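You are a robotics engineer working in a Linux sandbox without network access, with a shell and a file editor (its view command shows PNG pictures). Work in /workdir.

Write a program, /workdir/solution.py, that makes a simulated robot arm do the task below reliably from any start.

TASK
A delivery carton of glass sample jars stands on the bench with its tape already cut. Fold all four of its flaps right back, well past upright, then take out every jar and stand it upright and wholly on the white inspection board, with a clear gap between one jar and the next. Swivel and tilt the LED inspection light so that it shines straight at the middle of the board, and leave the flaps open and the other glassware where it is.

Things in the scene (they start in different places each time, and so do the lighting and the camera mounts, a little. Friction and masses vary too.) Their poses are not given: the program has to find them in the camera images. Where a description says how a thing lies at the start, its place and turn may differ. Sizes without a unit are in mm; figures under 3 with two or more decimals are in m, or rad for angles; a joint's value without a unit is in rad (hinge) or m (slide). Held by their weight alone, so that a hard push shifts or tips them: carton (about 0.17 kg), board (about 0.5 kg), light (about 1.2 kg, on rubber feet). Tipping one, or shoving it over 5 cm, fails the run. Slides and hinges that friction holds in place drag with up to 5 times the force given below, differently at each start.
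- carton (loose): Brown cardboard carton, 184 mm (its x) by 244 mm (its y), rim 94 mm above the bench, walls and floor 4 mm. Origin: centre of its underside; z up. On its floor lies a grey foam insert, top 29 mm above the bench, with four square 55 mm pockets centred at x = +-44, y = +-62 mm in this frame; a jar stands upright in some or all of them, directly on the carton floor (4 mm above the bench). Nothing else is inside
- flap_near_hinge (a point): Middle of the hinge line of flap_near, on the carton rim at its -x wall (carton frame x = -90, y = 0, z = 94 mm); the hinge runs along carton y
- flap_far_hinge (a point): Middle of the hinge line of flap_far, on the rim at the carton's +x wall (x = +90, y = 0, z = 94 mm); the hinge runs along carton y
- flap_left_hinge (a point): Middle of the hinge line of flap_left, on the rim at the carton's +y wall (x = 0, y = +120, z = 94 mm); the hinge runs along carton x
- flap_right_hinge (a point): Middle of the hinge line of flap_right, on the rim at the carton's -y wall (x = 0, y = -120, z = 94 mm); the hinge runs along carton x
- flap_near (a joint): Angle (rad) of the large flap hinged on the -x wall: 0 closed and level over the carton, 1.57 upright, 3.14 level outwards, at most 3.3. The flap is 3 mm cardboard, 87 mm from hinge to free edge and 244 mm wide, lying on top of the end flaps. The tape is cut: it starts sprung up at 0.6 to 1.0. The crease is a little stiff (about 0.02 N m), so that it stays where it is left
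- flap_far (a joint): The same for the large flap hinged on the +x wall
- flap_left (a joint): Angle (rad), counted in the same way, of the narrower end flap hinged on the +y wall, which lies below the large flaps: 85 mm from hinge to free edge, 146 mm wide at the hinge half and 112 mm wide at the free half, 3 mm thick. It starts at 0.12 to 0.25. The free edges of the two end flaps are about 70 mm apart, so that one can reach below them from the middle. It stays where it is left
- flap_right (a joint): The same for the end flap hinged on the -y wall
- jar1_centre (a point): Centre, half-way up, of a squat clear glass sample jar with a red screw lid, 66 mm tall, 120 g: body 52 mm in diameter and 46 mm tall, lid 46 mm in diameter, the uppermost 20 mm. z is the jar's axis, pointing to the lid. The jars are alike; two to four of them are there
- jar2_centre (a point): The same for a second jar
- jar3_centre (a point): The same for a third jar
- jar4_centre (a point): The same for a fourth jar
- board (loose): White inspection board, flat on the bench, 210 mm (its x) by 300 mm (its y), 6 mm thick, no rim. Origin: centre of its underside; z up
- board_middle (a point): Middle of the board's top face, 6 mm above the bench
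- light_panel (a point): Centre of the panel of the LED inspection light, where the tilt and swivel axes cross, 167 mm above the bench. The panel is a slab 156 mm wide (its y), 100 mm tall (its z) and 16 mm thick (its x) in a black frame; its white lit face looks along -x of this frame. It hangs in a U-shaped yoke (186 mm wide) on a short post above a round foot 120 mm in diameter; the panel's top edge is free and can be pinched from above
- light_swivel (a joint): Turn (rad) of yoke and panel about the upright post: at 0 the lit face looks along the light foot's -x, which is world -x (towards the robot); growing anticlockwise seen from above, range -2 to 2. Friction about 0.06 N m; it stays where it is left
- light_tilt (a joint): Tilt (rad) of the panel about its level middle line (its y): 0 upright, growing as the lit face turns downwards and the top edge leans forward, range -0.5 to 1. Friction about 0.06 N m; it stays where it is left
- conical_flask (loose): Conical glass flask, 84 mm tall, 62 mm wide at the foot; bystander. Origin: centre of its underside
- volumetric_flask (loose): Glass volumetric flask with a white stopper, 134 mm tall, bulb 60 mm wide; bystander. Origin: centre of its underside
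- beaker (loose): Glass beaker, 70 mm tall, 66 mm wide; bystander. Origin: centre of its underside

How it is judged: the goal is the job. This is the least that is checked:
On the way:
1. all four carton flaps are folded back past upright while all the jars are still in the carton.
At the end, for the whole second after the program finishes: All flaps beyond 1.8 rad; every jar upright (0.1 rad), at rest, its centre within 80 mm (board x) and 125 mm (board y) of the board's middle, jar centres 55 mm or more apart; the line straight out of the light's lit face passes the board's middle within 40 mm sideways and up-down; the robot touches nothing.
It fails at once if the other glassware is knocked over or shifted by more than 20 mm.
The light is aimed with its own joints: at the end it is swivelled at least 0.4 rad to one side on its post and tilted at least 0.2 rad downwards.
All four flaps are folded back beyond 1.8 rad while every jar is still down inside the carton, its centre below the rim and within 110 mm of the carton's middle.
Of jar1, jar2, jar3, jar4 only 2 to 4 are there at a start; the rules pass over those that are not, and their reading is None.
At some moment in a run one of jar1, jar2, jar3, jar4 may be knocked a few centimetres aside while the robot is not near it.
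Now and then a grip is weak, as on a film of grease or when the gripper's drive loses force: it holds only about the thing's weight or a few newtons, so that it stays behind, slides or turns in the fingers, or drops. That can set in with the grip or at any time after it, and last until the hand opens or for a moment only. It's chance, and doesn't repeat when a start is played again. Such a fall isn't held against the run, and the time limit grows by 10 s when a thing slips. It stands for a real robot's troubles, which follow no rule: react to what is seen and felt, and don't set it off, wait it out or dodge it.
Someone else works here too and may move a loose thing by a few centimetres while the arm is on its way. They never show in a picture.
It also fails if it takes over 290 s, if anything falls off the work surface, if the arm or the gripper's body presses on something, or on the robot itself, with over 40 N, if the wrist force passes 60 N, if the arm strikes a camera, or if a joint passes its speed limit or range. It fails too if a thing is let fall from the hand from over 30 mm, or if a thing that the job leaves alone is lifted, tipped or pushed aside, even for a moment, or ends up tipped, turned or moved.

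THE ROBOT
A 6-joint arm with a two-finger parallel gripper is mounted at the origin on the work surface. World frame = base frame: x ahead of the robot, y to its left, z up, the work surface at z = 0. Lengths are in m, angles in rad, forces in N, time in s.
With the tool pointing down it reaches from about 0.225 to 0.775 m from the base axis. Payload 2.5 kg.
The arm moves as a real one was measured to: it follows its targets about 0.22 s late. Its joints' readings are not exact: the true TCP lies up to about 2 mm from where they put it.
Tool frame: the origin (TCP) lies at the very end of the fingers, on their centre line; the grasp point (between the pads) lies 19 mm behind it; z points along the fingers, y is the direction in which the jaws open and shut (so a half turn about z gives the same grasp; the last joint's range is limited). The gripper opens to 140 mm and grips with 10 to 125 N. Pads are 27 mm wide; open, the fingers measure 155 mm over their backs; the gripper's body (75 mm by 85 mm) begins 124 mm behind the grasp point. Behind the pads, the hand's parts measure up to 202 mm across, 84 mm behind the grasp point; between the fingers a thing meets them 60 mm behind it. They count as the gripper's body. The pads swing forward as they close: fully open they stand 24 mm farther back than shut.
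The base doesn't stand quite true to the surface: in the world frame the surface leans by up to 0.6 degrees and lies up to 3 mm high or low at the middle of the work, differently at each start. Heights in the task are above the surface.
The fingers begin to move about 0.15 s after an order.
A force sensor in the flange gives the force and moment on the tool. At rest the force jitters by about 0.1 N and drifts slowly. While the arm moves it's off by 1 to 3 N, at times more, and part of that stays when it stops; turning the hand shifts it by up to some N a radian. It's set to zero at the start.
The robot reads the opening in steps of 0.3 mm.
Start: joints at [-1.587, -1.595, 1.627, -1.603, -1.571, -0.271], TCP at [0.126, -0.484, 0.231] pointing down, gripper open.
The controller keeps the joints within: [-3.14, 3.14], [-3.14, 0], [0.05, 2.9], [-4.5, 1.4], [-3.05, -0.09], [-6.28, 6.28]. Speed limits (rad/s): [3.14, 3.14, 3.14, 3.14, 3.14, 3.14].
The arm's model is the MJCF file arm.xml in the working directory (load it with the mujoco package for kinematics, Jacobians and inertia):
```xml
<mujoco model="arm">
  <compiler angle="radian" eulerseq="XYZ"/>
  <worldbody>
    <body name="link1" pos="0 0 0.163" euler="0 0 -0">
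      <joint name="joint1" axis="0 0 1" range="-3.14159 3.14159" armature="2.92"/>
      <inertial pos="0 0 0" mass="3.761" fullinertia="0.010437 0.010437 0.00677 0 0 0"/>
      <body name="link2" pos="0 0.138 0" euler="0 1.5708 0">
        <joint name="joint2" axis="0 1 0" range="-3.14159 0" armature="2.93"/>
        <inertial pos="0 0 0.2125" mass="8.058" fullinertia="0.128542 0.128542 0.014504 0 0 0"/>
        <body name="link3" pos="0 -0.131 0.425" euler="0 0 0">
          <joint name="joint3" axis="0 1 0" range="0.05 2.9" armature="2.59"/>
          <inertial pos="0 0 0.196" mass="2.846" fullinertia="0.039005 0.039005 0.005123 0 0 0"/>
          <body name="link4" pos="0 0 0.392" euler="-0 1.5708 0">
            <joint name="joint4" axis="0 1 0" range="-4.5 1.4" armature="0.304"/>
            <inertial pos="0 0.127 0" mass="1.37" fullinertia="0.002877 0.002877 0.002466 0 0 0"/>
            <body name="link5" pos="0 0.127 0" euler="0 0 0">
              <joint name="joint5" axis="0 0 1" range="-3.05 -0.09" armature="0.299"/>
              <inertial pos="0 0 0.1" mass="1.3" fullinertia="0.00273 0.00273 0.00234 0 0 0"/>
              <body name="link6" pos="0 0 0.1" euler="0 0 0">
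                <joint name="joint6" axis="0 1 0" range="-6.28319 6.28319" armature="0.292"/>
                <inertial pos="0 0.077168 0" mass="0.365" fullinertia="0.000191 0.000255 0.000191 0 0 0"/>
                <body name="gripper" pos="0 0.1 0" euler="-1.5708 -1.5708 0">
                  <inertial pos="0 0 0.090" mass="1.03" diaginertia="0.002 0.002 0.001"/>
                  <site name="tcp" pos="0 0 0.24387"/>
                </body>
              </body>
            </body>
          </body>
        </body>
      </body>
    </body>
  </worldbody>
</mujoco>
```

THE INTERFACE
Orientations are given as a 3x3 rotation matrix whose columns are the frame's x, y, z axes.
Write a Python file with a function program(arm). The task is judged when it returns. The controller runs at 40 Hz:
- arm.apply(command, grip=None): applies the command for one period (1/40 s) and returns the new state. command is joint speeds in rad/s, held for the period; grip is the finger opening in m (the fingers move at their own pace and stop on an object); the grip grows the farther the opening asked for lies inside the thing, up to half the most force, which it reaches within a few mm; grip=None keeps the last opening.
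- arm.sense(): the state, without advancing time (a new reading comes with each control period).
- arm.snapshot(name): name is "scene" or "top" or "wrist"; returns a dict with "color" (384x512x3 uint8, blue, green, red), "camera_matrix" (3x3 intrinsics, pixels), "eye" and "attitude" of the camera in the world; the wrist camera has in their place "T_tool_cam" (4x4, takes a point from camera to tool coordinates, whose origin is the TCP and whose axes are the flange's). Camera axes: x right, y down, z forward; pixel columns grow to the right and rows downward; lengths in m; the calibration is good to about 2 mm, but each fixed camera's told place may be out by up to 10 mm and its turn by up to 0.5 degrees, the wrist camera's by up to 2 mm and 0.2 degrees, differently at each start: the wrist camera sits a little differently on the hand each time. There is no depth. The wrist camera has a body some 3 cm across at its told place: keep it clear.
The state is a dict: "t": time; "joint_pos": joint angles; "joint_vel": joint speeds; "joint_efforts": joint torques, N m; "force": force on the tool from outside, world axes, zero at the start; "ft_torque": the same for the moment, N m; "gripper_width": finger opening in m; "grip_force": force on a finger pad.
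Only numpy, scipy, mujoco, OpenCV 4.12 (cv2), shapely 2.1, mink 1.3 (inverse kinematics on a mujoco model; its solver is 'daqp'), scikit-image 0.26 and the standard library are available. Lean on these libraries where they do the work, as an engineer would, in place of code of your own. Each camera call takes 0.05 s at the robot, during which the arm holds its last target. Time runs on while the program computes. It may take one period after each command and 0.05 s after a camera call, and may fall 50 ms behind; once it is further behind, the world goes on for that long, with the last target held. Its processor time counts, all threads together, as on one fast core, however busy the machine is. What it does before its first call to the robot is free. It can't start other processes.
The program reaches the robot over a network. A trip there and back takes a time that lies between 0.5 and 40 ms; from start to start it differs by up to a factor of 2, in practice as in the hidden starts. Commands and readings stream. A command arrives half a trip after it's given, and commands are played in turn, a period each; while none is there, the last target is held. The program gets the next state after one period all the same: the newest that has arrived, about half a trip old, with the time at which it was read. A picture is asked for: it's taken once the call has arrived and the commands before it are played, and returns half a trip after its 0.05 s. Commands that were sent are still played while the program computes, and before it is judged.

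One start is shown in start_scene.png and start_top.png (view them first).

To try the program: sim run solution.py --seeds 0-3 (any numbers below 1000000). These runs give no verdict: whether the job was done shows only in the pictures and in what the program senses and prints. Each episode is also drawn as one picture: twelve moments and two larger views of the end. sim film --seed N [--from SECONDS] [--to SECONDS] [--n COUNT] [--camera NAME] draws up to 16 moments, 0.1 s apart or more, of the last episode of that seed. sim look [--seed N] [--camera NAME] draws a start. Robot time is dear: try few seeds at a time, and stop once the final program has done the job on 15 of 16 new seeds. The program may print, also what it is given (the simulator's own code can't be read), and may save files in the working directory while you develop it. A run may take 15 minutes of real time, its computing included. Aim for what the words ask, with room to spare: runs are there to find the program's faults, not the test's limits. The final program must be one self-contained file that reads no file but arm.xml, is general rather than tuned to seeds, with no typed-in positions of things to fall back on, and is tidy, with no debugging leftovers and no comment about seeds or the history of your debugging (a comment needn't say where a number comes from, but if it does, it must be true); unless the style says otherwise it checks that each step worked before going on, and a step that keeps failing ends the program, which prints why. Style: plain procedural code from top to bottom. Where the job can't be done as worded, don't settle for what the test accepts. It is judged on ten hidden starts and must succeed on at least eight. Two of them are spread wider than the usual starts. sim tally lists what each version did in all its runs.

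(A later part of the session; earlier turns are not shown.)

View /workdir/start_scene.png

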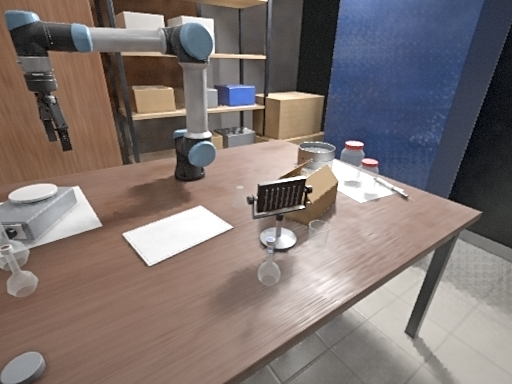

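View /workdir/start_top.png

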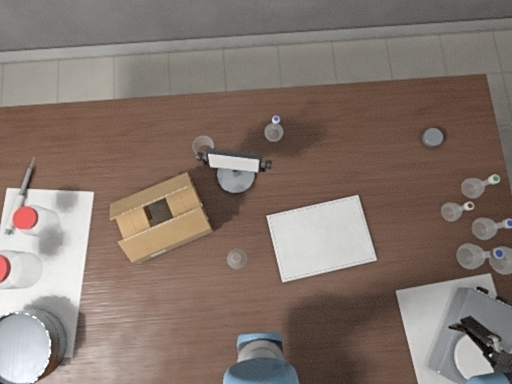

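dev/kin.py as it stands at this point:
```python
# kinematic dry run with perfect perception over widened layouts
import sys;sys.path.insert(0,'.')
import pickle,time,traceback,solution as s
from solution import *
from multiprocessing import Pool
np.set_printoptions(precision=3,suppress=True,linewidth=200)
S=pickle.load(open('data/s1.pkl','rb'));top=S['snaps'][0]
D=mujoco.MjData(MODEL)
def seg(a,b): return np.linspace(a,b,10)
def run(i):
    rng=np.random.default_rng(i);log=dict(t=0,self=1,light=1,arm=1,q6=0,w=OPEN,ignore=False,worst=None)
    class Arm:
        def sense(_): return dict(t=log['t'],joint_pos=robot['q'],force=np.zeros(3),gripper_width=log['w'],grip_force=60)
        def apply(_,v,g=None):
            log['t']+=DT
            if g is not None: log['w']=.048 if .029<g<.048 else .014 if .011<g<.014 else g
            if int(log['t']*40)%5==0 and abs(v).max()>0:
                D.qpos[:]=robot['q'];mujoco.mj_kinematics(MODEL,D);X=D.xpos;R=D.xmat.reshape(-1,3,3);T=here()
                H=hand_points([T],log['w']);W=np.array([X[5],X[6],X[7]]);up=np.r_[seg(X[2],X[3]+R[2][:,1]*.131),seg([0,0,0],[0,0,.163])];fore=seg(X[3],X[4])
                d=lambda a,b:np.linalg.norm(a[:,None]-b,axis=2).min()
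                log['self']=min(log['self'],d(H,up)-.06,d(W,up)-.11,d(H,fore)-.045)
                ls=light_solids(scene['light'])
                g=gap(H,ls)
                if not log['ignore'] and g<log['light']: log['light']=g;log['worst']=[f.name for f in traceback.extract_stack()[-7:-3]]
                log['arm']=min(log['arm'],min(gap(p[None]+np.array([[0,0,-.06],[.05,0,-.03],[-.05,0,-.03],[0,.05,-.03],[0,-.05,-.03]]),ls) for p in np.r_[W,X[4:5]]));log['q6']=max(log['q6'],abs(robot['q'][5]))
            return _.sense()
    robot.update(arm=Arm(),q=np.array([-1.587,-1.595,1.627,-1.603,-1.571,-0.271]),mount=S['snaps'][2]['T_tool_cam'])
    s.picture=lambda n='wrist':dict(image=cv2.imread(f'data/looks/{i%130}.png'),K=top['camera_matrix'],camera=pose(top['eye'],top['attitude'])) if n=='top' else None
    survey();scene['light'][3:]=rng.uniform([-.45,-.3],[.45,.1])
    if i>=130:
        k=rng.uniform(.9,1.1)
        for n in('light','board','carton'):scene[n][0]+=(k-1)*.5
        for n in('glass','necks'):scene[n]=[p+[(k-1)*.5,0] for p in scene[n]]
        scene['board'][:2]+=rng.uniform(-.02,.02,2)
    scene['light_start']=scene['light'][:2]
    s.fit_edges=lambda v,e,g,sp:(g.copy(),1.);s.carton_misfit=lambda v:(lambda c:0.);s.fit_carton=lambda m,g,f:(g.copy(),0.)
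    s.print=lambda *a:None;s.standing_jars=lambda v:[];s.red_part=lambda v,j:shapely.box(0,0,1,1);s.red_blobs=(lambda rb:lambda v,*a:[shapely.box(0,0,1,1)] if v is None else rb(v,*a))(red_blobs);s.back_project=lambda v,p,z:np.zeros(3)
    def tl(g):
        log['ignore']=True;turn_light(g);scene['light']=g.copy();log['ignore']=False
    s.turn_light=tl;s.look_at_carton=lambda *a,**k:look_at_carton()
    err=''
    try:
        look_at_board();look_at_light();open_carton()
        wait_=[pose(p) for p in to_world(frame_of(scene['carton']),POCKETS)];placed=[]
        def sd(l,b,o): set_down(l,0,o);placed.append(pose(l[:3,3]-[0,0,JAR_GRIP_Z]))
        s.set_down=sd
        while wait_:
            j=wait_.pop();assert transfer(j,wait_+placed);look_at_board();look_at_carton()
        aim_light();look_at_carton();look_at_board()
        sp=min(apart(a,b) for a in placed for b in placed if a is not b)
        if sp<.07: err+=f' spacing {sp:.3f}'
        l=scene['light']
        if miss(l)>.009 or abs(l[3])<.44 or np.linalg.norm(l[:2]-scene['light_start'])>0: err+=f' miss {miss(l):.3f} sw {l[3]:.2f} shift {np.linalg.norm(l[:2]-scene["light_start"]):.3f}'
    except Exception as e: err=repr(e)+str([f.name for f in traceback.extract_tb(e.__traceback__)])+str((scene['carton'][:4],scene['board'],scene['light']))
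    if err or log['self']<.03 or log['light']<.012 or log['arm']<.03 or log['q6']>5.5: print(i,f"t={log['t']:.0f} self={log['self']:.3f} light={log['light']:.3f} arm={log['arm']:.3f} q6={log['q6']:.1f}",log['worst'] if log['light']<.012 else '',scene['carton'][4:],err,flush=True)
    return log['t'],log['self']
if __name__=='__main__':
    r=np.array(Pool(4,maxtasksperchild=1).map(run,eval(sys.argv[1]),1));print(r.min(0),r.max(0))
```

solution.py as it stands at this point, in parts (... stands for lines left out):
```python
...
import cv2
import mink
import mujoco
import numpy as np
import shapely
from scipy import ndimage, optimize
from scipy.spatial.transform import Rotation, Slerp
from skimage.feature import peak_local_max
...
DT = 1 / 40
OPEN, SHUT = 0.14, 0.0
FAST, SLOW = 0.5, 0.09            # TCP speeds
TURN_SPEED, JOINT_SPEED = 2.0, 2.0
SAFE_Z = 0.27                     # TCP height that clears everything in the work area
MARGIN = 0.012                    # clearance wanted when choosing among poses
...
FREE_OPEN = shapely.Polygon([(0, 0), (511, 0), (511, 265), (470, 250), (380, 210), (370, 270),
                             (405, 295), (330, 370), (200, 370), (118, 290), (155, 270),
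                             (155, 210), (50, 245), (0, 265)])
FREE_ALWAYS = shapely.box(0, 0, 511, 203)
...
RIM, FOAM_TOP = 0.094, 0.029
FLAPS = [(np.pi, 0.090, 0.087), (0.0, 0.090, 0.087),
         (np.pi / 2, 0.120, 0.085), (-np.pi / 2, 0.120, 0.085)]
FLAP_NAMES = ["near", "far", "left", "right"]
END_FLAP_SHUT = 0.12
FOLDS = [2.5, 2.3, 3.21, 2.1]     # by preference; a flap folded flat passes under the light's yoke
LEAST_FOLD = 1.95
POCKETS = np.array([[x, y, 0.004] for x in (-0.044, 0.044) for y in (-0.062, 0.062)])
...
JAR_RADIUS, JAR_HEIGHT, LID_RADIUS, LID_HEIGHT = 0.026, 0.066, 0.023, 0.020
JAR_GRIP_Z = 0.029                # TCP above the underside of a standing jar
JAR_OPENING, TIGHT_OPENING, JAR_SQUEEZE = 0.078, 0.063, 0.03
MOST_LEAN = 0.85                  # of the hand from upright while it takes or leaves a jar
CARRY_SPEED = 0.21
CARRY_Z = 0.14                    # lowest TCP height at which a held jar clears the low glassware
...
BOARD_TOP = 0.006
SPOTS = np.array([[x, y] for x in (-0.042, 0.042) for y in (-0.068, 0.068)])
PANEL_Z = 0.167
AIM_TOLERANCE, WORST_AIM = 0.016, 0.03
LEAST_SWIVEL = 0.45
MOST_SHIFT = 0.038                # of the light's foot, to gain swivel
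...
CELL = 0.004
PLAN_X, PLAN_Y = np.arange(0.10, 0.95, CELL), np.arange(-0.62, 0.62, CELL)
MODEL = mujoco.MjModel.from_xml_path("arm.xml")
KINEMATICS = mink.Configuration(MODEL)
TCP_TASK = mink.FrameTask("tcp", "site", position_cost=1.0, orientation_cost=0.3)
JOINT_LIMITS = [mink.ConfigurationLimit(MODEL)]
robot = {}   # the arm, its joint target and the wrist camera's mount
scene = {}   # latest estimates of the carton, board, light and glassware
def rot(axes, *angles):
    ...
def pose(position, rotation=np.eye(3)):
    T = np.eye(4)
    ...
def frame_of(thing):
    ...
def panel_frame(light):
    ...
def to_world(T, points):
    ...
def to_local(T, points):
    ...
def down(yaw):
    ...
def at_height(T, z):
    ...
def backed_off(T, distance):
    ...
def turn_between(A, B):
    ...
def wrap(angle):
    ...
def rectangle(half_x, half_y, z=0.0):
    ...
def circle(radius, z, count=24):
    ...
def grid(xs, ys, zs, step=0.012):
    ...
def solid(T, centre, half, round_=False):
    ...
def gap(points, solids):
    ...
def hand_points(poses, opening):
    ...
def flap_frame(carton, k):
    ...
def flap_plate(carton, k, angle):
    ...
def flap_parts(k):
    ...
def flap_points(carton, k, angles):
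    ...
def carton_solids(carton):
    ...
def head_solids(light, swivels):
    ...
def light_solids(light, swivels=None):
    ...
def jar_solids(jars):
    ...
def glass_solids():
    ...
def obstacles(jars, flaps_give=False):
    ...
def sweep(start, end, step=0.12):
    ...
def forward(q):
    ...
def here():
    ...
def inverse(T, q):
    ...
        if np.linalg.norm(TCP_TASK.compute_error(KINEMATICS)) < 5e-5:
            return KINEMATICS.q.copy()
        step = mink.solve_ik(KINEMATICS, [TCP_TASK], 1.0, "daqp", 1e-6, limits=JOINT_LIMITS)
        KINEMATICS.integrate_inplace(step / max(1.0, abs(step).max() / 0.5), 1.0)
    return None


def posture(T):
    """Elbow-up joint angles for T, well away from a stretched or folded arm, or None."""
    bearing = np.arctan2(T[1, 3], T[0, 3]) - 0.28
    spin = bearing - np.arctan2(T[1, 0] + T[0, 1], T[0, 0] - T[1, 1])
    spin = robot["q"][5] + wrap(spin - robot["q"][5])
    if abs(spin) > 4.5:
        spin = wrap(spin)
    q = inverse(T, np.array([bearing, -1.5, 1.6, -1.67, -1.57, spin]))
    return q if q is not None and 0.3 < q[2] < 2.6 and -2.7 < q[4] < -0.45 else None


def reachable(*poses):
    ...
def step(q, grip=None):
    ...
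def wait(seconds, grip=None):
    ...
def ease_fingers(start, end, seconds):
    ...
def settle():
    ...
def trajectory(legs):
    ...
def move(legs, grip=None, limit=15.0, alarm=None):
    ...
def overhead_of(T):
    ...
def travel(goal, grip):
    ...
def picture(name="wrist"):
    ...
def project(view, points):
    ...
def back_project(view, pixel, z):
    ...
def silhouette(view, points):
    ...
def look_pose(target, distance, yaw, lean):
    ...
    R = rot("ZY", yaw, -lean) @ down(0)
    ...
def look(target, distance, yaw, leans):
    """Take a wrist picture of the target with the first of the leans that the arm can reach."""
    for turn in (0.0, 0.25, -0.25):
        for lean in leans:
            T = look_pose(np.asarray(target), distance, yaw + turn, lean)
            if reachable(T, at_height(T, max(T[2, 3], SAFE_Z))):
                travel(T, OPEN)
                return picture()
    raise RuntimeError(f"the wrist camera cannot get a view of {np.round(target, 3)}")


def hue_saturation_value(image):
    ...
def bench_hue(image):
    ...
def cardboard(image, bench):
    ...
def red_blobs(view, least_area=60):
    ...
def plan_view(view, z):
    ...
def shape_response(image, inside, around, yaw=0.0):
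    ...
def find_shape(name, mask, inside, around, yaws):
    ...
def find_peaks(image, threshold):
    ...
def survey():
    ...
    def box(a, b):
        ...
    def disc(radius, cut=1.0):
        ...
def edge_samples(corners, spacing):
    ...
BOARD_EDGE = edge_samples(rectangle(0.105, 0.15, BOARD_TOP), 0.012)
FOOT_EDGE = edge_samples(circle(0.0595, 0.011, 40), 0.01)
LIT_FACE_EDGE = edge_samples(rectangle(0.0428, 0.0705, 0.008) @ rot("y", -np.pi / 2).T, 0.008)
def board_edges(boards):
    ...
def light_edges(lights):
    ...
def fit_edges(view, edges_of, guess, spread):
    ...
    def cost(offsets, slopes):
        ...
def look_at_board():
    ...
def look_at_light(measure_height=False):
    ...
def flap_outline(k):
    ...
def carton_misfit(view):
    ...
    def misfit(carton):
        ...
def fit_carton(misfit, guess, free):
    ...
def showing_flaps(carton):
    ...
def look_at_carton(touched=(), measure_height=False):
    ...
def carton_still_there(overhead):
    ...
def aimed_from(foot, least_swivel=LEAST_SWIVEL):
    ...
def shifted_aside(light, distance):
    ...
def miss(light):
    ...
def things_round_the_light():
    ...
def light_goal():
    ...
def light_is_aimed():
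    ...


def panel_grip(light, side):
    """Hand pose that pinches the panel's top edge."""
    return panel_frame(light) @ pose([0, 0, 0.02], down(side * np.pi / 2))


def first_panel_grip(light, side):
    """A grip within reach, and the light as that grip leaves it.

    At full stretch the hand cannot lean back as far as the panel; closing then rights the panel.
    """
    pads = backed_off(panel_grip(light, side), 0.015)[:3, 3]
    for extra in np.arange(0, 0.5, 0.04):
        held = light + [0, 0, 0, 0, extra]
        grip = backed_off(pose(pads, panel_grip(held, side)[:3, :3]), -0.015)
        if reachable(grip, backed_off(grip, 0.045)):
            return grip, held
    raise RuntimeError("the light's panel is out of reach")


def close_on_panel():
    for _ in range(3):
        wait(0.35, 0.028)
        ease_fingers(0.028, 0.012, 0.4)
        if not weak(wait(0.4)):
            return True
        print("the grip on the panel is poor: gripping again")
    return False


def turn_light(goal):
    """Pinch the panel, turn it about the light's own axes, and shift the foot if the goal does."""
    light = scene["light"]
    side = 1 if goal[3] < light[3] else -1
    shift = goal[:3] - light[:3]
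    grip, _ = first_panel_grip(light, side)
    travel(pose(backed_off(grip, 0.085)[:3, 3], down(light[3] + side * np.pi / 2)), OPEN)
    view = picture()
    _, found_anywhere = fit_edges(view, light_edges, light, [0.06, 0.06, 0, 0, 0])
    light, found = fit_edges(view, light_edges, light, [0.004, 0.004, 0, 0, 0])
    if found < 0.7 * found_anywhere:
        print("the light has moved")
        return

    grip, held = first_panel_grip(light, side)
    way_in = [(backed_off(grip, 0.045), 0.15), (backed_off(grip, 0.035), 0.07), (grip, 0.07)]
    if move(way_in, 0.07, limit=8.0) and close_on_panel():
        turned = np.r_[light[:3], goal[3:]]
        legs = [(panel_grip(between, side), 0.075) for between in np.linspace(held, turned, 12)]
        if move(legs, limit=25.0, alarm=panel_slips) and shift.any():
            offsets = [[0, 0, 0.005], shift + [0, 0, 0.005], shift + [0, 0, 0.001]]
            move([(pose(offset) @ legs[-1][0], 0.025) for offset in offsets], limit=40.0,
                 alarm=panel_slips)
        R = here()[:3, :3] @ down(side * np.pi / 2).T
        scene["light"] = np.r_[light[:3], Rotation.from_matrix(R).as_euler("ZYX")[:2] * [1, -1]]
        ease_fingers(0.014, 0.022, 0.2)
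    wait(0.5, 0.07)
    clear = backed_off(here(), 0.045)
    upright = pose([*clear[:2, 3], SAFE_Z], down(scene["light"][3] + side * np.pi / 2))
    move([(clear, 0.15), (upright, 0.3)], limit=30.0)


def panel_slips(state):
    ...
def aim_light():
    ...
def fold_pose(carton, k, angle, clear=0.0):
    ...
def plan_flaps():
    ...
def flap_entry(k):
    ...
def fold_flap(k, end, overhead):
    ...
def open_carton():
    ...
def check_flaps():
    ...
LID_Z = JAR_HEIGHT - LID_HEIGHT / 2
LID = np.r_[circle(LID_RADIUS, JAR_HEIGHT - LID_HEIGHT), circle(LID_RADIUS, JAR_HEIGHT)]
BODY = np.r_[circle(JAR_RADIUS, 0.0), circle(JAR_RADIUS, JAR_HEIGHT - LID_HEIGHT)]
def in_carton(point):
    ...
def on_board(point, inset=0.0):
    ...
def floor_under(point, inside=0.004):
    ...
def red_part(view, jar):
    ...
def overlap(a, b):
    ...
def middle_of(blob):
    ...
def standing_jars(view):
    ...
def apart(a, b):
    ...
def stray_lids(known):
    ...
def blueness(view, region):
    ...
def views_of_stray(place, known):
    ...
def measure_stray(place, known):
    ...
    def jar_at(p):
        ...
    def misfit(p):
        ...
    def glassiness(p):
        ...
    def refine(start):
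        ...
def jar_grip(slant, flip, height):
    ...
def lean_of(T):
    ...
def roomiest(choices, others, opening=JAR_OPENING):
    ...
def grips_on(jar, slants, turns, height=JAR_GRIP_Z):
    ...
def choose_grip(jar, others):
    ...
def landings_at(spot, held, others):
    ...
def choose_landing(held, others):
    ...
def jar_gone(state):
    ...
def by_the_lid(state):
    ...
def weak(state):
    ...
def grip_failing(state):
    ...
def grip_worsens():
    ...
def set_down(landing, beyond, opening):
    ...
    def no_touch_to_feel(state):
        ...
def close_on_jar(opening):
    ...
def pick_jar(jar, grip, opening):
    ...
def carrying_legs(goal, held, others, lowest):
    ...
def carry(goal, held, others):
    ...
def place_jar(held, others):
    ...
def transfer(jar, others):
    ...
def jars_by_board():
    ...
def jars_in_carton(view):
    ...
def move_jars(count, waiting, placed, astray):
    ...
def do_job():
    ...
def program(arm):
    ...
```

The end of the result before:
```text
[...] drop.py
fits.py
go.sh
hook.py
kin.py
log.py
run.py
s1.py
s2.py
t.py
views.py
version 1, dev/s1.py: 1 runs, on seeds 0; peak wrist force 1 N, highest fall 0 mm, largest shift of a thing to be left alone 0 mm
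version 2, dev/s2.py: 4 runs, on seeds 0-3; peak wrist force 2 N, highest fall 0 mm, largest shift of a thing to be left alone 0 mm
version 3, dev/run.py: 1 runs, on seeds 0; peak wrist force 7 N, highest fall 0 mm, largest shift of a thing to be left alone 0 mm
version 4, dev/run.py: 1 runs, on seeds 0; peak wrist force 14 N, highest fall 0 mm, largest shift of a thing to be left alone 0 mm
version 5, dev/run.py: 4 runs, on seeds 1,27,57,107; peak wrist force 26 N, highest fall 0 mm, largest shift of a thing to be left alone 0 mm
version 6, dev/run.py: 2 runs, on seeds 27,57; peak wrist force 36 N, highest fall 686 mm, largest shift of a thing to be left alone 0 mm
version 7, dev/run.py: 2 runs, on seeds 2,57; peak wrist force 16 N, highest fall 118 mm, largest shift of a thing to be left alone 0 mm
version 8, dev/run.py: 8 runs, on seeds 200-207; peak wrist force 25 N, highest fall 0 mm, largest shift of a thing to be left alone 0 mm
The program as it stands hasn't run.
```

```bash
cd /workdir && sed -n 1188,1410p solution.py
```

```text
    return lambda state: any(sign(state) for sign in signs)


def set_down(landing, beyond, opening):
    """Lower the held jar until it touches, at most so far beyond the landing, and let go."""
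    height = landing[2, 3]

    def no_touch_to_feel(state):
        return jar_gone(state) or (weak(state) and forward(state["joint_pos"])[2, 3] < height + 0.006)

    # The jar may have slid down in the fingers, and further if it hangs by its lid.
    for _ in range(3):
        state = wait(DT)
        near = height + (0.044 if by_the_lid(state) else 0.024)
        if (jar_gone(state) or here()[2, 3] <= near or robot["pushed"]
                or move([(at_height(landing, near), 0.1)], limit=10.0, alarm=grip_worsens())):
            break
    # A touch that comes early is felt a second time, in case it was the sensor's noise.
    for _ in range(2):
        move([(at_height(landing, height - beyond), 0.016)], limit=4.0, alarm=no_touch_to_feel)
        if here()[2, 3] < height + 0.012 or not robot["pushed"]:
            break
    if not jar_gone(wait(DT)):
        ease_fingers(0.048, 0.06, 0.15)
        wait(0.35, opening)
    move([(backed_off(here(), 0.1), 0.2)], limit=40.0)


def close_on_jar(opening):
    """Close the fingers, again if the grip does not feel firm.  Returns whether it does."""
    for _ in range(3):
        ease_fingers(0.06, 0.044, 0.25)
        if not grip_failing(wait(0.35, JAR_SQUEEZE)):
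            return True
        print("the grip on the jar is poor: gripping again")
        wait(0.5, opening)
    return False


def pick_jar(jar, grip, opening):
    """Grip the jar and lift it clear.  Returns whether it is in the hand."""
    travel(backed_off(grip, 0.1), opening)
    view = picture()
    expected, lid_z = red_part(view, jar), to_world(jar, [0, 0, LID_Z])[2]
    blob = max(red_blobs(view), key=lambda b: overlap(b, expected), default=None)
    if blob is None or overlap(blob, expected) < 0.5:
        print("the jar is not where it was")
        return False
    grip = pose(grip[:3, 3] + back_project(view, middle_of(blob), lid_z)
                - back_project(view, middle_of(expected), lid_z), grip[:3, :3])
    way_in = [(backed_off(grip, 0.085), 0.1), (backed_off(grip, 0.05), 0.1), (grip, 0.055)]
    if not (move(way_in, limit=7.0) and close_on_jar(opening)):
        print("the fingers did not get round the jar")
        move([(backed_off(grip, 0.1), 0.15)], limit=60.0)
        return False
    lifted = at_height(grip, CARRY_Z)
    if move([(at_height(grip, grip[2, 3] + 0.03), SLOW), (lifted, 0.2)], limit=30.0, alarm=grip_failing):
        return True
    if not grip_failing(wait(DT)) and move([(lifted, 0.2)], alarm=grip_failing):
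        return True
    print("the jar is slipping: putting it back")
    set_down(grip, 0.0, opening)
    return False


def carrying_legs(goal, held, others, lowest):
    """A low way for the held jar that goes round the light and the glassware, not over them."""
    a, b = here()[:2, 3], goal[:2, 3]
    aside = np.array([b[1] - a[1], a[0] - b[0]]) / (np.linalg.norm(b - a) + 1e-6)
    keep_off = ([(scene["light"][:2], 0.21, 10), (np.zeros(2), 0.3, 10)]
                + [(xy, 0.1, 1) for xy in scene["glass"]])
    routes = []
    for offset in np.linspace(-0.5, 0.5, 21) * np.linalg.norm(b - a):
        route = np.linspace(a, b, 15) + np.outer(np.sin(np.linspace(0, np.pi, 15)), offset * aside)
        cost = sum(weight * (radius - np.linalg.norm(route - xy, axis=1)).clip(0).sum()
                   for xy, radius, weight in keep_off)
        too_far = (np.linalg.norm(route, axis=1) - 0.72).clip(0).sum()
        routes.append((cost + 10 * too_far + 0.3 * abs(offset), route))
    route = min(routes, key=lambda choice: choice[0])[1]
    turns = [forward(q)[:3, :3] for q in np.linspace(robot["q"], posture(goal), len(route))]
    solids = obstacles(others)
    sag = 0.03 if by_the_lid(robot["arm"].sense()) else 0.012
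    load = np.r_[hand_points([np.eye(4)], 0.052), to_local(held, np.r_[BODY, BODY - [0, 0, sag]])]
    poses = []
    for xy, R in zip(route, turns):
        for z in np.arange(lowest, SAFE_Z + 0.05, 0.015):
            if gap(to_world(pose([*xy, z], R), load), solids) > 0.018:
                break
        poses.append(pose([*xy, z], R))
    heights = ndimage.maximum_filter1d([T[2, 3] for T in poses], 3)
    return [(at_height(T, z), CARRY_SPEED) for T, z in zip(poses, heights)]


def carry(goal, held, others):
    """Take the jar to above the goal, halting if it slips.  Returns whether it is still held."""
    lowest = CARRY_Z
    for _ in range(5):
        if move(carrying_legs(goal, held, others, lowest), limit=18.0, alarm=grip_worsens()):
            return True
        if jar_gone(wait(0.2)):
            return False
        if robot["pushed"]:
            lowest = SAFE_Z + 0.02
    raise RuntimeError("the held jar cannot be brought to the board")


def place_jar(held, others):
    """Bring the held jar to the board, look whether anything there has moved, and set it down."""
    landing = choose_landing(held, others)
    back = pose(-0.07 * landing[:3, 0] * [1, 1, 0]) @ at_height(landing, CARRY_Z)
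    short = back if reachable(back) else at_height(landing, CARRY_Z)
    if not carry(short, held, others):
        return False
    view = picture()
    old = scene["board"]
    board, found = fit_edges(view, board_edges, old, [0.06, 0.06, 0, 0.3])
    if np.linalg.norm(board[:2] - old[:2]) > 0.008 and found > 0.15:
        print("the board has moved")
        scene["board"] = board
        others = [frame_of(board) @ np.linalg.inv(frame_of(old)) @ jar if on_board(jar[:3, 3])
                  else jar for jar in others]
    seen = [jar for jar in standing_jars(view) if on_board(jar[:3, 3], -0.03)]
    others = seen + [jar for jar in others if all(apart(jar, new) > 0.045 for new in seen)]
    if scene["board"] is not old or any(apart(jar, landing) < 0.07 for jar in seen):
        landing = choose_landing(held, others)
    if not carry(at_height(landing, CARRY_Z), held, others):
        return False
    set_down(landing, 0.022 if lean_of(landing) < 0.1 else 0.008, JAR_OPENING)
    return True


def transfer(jar, others):
    """Try to move the jar to the board.  Returns False if there is no room to grip it."""
    choice = choose_grip(jar, others)
    if choice is None:
        return False
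    grip, held, opening = choice
    if pick_jar(jar, grip, opening) and not place_jar(held, others):
        print("the jar has slipped out of the hand")
    return True


def jars_by_board():
    """Standing jars on or beside the board, and those among them that are badly placed."""
    jars = [jar for jar in standing_jars(look_at_board()) if on_board(jar[:3, 3], -0.04)
            and not in_carton(jar[:3, 3])]
    astray = [jar for jar in jars if not on_board(jar[:3, 3], JAR_RADIUS + 0.009)
              or any(other is not jar and apart(jar, other) < 0.066 for other in jars)]
    return jars, astray


def jars_in_carton(view):
    return [jar for jar in standing_jars(view) if in_carton(jar[:3, 3])]


def move_jars(count, waiting, placed, astray):
    """Work until count jars stand well apart on the board.  Returns how many there are."""
    searches = 0
    for _ in range(count + 8):
        known = waiting + placed
        count = max(count, len(known))
        fallen = []
        if len(known) < count:
            print("a jar is missing: looking for it")
            for place in stray_lids(known)[:count - len(known) + 1]:
                jar = measure_stray(place, known + fallen)
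                fallen += [] if jar is None else [jar]
                if len(known + fallen) == count:
                    break
        elif not waiting and not astray:
            return count
        if not any(transfer(jar, [other for other in known + fallen if other is not jar])
                   for jar in fallen + astray + waiting):
            searches += 1
            if searches == 3:
                raise RuntimeError("a jar cannot be found, or lies where it cannot be gripped")
        placed, astray = jars_by_board()
        waiting = jars_in_carton(look_at_carton())
    raise RuntimeError("not every jar could be stood on the board")


# ---------------------------------------------------------------- the job

def do_job():
    picture()   # tells where the wrist camera sits
    survey()
    scene["bench_hue"] = bench_hue(look_at_board()["image"])
    look_at_light(measure_height=True)
    scene["light_start"] = scene["light"][:2]

    waiting = jars_in_carton(open_carton())
    if not waiting:
        raise RuntimeError("no jar shows in the open carton")
    count = move_jars(len(waiting), waiting, [], [])

    for _ in range(3):
        aim_light()
        look_at_carton()
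        check_flaps()
        placed, astray = jars_by_board()
        if astray or len(placed) < count:
            move_jars(count, [], placed, astray)
        elif light_is_aimed():
            light = scene["light"]
            if abs(light[3]) < LEAST_SWIVEL - 0.04:
                raise RuntimeError("the light is aimed, but with the board so nearly straight "
                                   f"ahead it is swivelled by only {abs(light[3]):.2f} rad")
            print(f"done: {count} jars on the board; the light is aimed within "
                  f"{1000 * miss(light):.0f} mm of its middle")
            return
    raise RuntimeError("the jars and the light do not stay as they were left")


def program(arm):
    robot.update(arm=arm, q=np.array(arm.sense()["joint_pos"]))
    try:
        do_job()
    except RuntimeError as reason:
        print("stopped:", reason)
```

```bash
cd /workdir && python - <<'E'
s=open('dev/kin.py').read()
s=s.replace("log['self']=min(log['self'],d(H,up)-.06,d(W,up)-.11,d(H,fore)-.045)",
"""sv=[d(H,up)-.06,d(W,up)-.11,d(H,fore)-.045]
                if min(sv)<log['self']: log['self']=min(sv);log['sw']=(int(np.argmin(sv)),robot['q'].copy(),T[:3,3],[f.name for f in traceback.extract_stack()[-7:-3]])""")
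s=s.replace("log['self']<.03","log['self']<.012").replace("scene['carton'][4:],err","log['sw'] if log['self']<.012 else '',err")
open('dev/kin.py','w').write(s)
E
OMP_NUM_THREADS=1 python dev/kin.py "[1,3,9,19,74,88,114,115,129,27,176,190,48,178,109,239]"
```

```text
1 t=117 self=-0.010 light=0.031 arm=0.097 q6=2.4  (2, array([ 0.518, -0.906,  0.965, -1.153, -2.428,  2.17 ]), array([0.618, 0.207, 0.229]), ['aim_light', 'look_at_light', 'look', 'travel']) 
3 t=117 self=-0.002 light=0.043 arm=0.107 q6=2.4  (2, array([ 0.583, -1.061,  1.246, -1.421, -2.478,  1.988]), array([0.591, 0.226, 0.229]), ['run', 'look_at_carton', 'look', 'travel']) 
19 t=115 self=-0.004 light=0.042 arm=1.000 q6=2.1  (2, array([ 0.591, -1.186,  1.424, -1.445, -2.467,  2.024]), array([0.538, 0.199, 0.228]), ['aim_light', 'look_at_light', 'look', 'travel']) 
9 t=115 self=-0.010 light=0.017 arm=0.073 q6=2.8  (2, array([ 0.527, -1.106,  1.285, -1.279, -2.43 ,  2.162]), array([0.551, 0.174, 0.228]), ['aim_light', 'look_at_light', 'look', 'travel']) 
74 t=116 self=-0.010 light=0.040 arm=0.159 q6=2.4  (2, array([ 0.6301192 , -1.00236029,  1.10698942, -1.171434  , -2.41506457,
        2.20646159]), array([0.55395437, 0.25171538, 0.23190831]), ['aim_light', 'look_at_light', 'look', 'travel']) 
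88 t=119 self=-0.010 light=0.023 arm=0.057 q6=2.4  (2, array([ 0.61861727, -0.84514941,  0.86192322, -1.10398835, -2.42473018,
        2.17927432]), array([0.60825076, 0.27924668, 0.22783304]), ['aim_light', 'look_at_light', 'look', 'travel']) 
27 t=11 self=0.056 light=1.000 arm=1.000 q6=1.3   RuntimeError('the arm cannot reach [0.75  0.064 0.231]')['run', 'open_carton', 'tl', 'turn_light', 'move', 'trajectory'](array([ 0.556, -0.132,  0.   , -0.01 ]), array([ 0.456,  0.32 ,  0.   , -0.29 ]), array([ 0.74      ,  0.06      ,  0.        ,  0.37796626, -0.17449538]))
115 t=119 self=-0.004 light=0.043 arm=0.110 q6=2.6  (2, array([ 0.3092951 , -1.06128833,  1.16343797, -1.29633613, -2.39384014,
        2.0654687 ]), array([0.6115297 , 0.07139808, 0.23982459]), ['aim_light', 'look_at_light', 'look', 'travel']) 
114 t=118 self=-0.008 light=0.036 arm=1.000 q6=2.8  (2, array([ 0.46169491, -0.90851253,  0.95408616, -1.07193861, -2.39383249,
        2.26107182]), array([0.60534983, 0.16925417, 0.22847259]), ['aim_light', 'look_at_light', 'look', 'travel']) 
129 t=118 self=-0.006 light=0.039 arm=1.000 q6=2.6  (2, array([ 0.34810402, -0.98369201,  1.07212253, -1.26454988, -2.42184534,
        2.07665974]), array([0.63569584, 0.09815277, 0.23450955]), ['aim_light', 'look_at_light', 'look', 'travel']) 
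176 t=94 self=0.022 light=0.043 arm=0.091 q6=2.0   RuntimeError('the arm cannot reach [ 0.791 -0.085  0.271]')['run', 'aim_light', 'tl', 'turn_light', 'travel', 'move', 'trajectory'](array([0.62716218, 0.236     , 0.        , 0.2       ]), array([ 0.61392469, -0.15512511,  0.        ,  0.2       ]), array([ 0.78316218, -0.088     ,  0.        ,  0.36791691, -0.24076751]))
48 t=116 self=0.030 light=0.085 arm=0.127 q6=2.4    miss 0.000 sw 0.28 shift 0.000
190 t=97 self=0.055 light=0.166 arm=1.000 q6=2.6   RuntimeError('the arm cannot reach [ 0.797 -0.044  0.271]')['run', 'aim_light', 'tl', 'turn_light', 'travel', 'move', 'trajectory'](array([ 0.56103619, -0.32      ,  0.        , -0.01      ]), array([0.49918909, 0.17154924, 0.        , 0.34      ]), array([ 0.78903619, -0.044     ,  0.        ,  0.0284797 , -0.26674753]))
178 t=118 self=0.030 light=0.082 arm=0.133 q6=2.4    miss 0.000 sw 0.32 shift 0.000
109 t=107 self=0.046 light=0.076 arm=1.000 q6=2.8    miss 0.025 sw -0.45 shift 0.000
239 t=108 self=0.048 light=0.085 arm=1.000 q6=2.7    miss 0.012 sw -0.45 shift 0.000
[10.85 -0.01] [119.3     0.056]
```

```bash
cd /workdir && cat > dev/t.py <<'E'
import sys;sys.path.insert(0,'.')
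from solution import *
np.set_printoptions(precision=3,suppress=True)
D=mujoco.MjData(MODEL)
for q in ([ 0.518, -0.906,  0.965, -1.153, -2.428,  2.17 ],[ 0.583, -1.061,  1.246, -1.421, -2.478,  1.988],[ 0.46169491, -0.90851253,  0.95408616, -1.07193861, -2.39383249,2.26107182]):
    D.qpos[:]=q;mujoco.mj_kinematics(MODEL,D);X=D.xpos;T=forward(np.array(q))
    L=hand_points([np.eye(4)],OPEN);H=to_world(T,L);f=np.linspace(X[3],X[4],40)
    d=np.linalg.norm(H[:,None]-f,axis=2);i,j=np.unravel_index(d.argmin(),d.shape);print(d.min(),L[i],j)
    m=L[:,2]>-.25;d=d[m];i,j=np.unravel_index(d.argmin(),d.shape);print('  hand only',d.min(),L[m][i],j)
import pickle
print(pickle.load(open('data/s1.pkl','rb'))['snaps'][2]['T_tool_cam'])
E
python dev/t.py
```

```text
0.03479581141218037 [ 0.095  0.02  -0.24 ] 39
  hand only 0.03479581141218037 [ 0.095  0.02  -0.24 ] 39
0.04339296914667714 [ 0.095  0.02  -0.24 ] 39
  hand only 0.04339296914667714 [ 0.095  0.02  -0.24 ] 39
0.03692779197188067 [ 0.095  0.02  -0.24 ] 39
  hand only 0.03692779197188067 [ 0.095  0.02  -0.24 ] 39
[[-0.001 -0.974 -0.226  0.076]
 [ 1.    -0.001  0.001 -0.004]
 [-0.001 -0.226  0.974 -0.223]
 [ 0.     0.     0.     1.   ]]
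```

```bash
cd /workdir && python - <<'E'
s=open('solution.py').read()
def rep(a,b):
    global s
    assert s.count(a)==1,a
    s=s.replace(a,b)
rep('''def posture(T):
    """Elbow-up joint angles for T, well away from a stretched or folded arm, or None."""
''','''def camera_room(q):
    """Distance from the wrist camera to the centre lines of the forearm and the wrist."""
    camera = (forward(q) @ robot["mount"])[:3, 3]
    elbow, wrist, bend = (KINEMATICS.data.body(name).xpos for name in ("link3", "link4", "link5"))
    arm = np.r_[np.linspace(elbow, wrist, 20), np.linspace(wrist, bend, 8)]
    return np.linalg.norm(arm - camera, axis=1).min()


def posture(T):
    """Elbow-up joint angles for T, well away from a stretched or folded arm, or None."""
''')
rep('''    return q if q is not None and 0.3 < q[2] < 2.6 and -2.7 < q[4] < -0.45 else None
''','''    if q is not None and 0.3 < q[2] < 2.6 and -2.7 < q[4] < -0.45 and camera_room(q) > 0.085:
        return q
    return None
''')
rep("for turn in (0.0, 0.25, -0.25):","for turn in (0.0, 0.25, -0.25, 0.5, -0.5):")
rep('''def first_panel_grip(light, side):
    """A grip within reach, and the light as that grip leaves it.
''','''def reachable_panel_grip(light, side):
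    """A grip within reach, and the light as that grip leaves it.
''')
s=s.replace("first_panel_grip","reachable_panel_grip")
rep('''def close_on_panel():''','''def over_panel(point, swivel, side):
    """The hand upright and high above the point, with its jaws across the panel."""
    over = overhead_of(pose(point, down(swivel + side * np.pi / 2)))
    if over is None:
        raise RuntimeError("the light's panel is out of reach")
    return over


def close_on_panel():''')
rep('''    travel(pose(backed_off(grip, 0.085)[:3, 3], down(light[3] + side * np.pi / 2)), OPEN)
''','''    travel(over_panel(backed_off(grip, 0.085)[:3, 3], light[3], side), OPEN)
''')
rep('''        turned = np.r_[light[:3], goal[3:]]
''','''        _, turned = reachable_panel_grip(np.r_[light[:3], goal[3:]], side)
''')
rep('''    upright = pose([*clear[:2, 3], SAFE_Z], down(scene["light"][3] + side * np.pi / 2))
    move([(clear, 0.15), (upright, 0.3)], limit=30.0)
''','''    move([(clear, 0.15), (over_panel(clear[:3, 3], scene["light"][3], side), 0.3)], limit=30.0)
''')
open('solution.py','w').write(s)
s=open('dev/kin.py').read()
rep("d(H,fore)-.045]","camera_room(robot['q'])-.07]")
open('dev/kin.py','w').write(s)
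E
OMP_NUM_THREADS=1 python dev/kin.py "[1,3,9,19,74,88,114,115,129,27,176,190]"
```

```bash
cd /workdir && cat > dev/t.py <<'E'
import sys;sys.path.insert(0,'.')
import pickle,solution as s
from solution import *
np.set_printoptions(precision=3,suppress=True,linewidth=200)
S=pickle.load(open('data/s1.pkl','rb'));top=S['snaps'][0]
R=[]
for i in range(130):
    s.picture=lambda n='wrist':dict(image=cv2.imread(f'data/looks/{i}.png'),K=top['camera_matrix'],camera=pose(top['eye'],top['attitude']))
    survey();a=aimed_from(scene['light'][:3],0)
    R.append([i,*scene['light'][:2],*scene['board'][[0,1,3]],*scene['carton'][:2],a[3],a[4],miss(aimed_from(scene['light'][:3],.4))])
R=np.array(R);print(R[np.argsort(abs(R[:,8]))][:14]);print(R.min(0),R.max(0))
E
python dev/t.py
```

```text
176 t=107 self=0.032 light=0.043 arm=0.091 q6=2.0    miss 0.005 sw 0.45 shift 0.008
[107.025   0.015] [118.55   0.06]
```

```text
[[ 48.      0.708  -0.152   0.44   -0.228  -0.08    0.612   0.1     0.276   0.524   0.034]
 [ 69.      0.728  -0.092   0.424  -0.2    -0.08    0.576   0.276   0.341   0.463   0.019]
 [109.      0.668   0.068   0.404   0.168   0.06    0.5    -0.232  -0.362   0.518   0.011]
 [ 39.      0.656   0.092   0.436   0.184  -0.15    0.484  -0.292  -0.396   0.594   0.001]
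 [ 46.      0.74   -0.088   0.556  -0.168   0.2     0.584   0.236   0.41    0.676   0.   ]
 [ 32.      0.688   0.036   0.456   0.144   0.13    0.484  -0.244  -0.436   0.562   0.   ]
 [ 92.      0.7     0.044   0.484   0.156  -0.36    0.536  -0.244  -0.478   0.585   0.   ]
 [108.      0.632  -0.116   0.348  -0.272   0.27    0.492   0.184   0.502   0.461   0.   ]
 [  0.      0.684  -0.084   0.42   -0.24    0.2     0.52    0.296   0.534   0.483   0.   ]
 [110.      0.68    0.024   0.452   0.16    0.13    0.472  -0.236  -0.538   0.545   0.   ]
 [ 12.      0.62    0.072   0.396   0.212  -0.29    0.548  -0.232  -0.559   0.547   0.   ]
 [127.      0.692  -0.06    0.412  -0.236   0.27    0.504   0.144   0.561   0.453   0.   ]
 [ 76.      0.672  -0.072   0.428  -0.232   0.34    0.508   0.22    0.58    0.504   0.   ]
 [ 54.      0.66    0.016   0.444   0.164  -0.29    0.524  -0.284  -0.601   0.551   0.   ]]
[ 0.     0.584 -0.152  0.348 -0.404 -0.5    0.364 -0.364 -1.59   0.327  0.   ] [129.      0.744   0.136   0.66    0.364   0.48    0.612   0.356   1.571   0.676   0.034]
```

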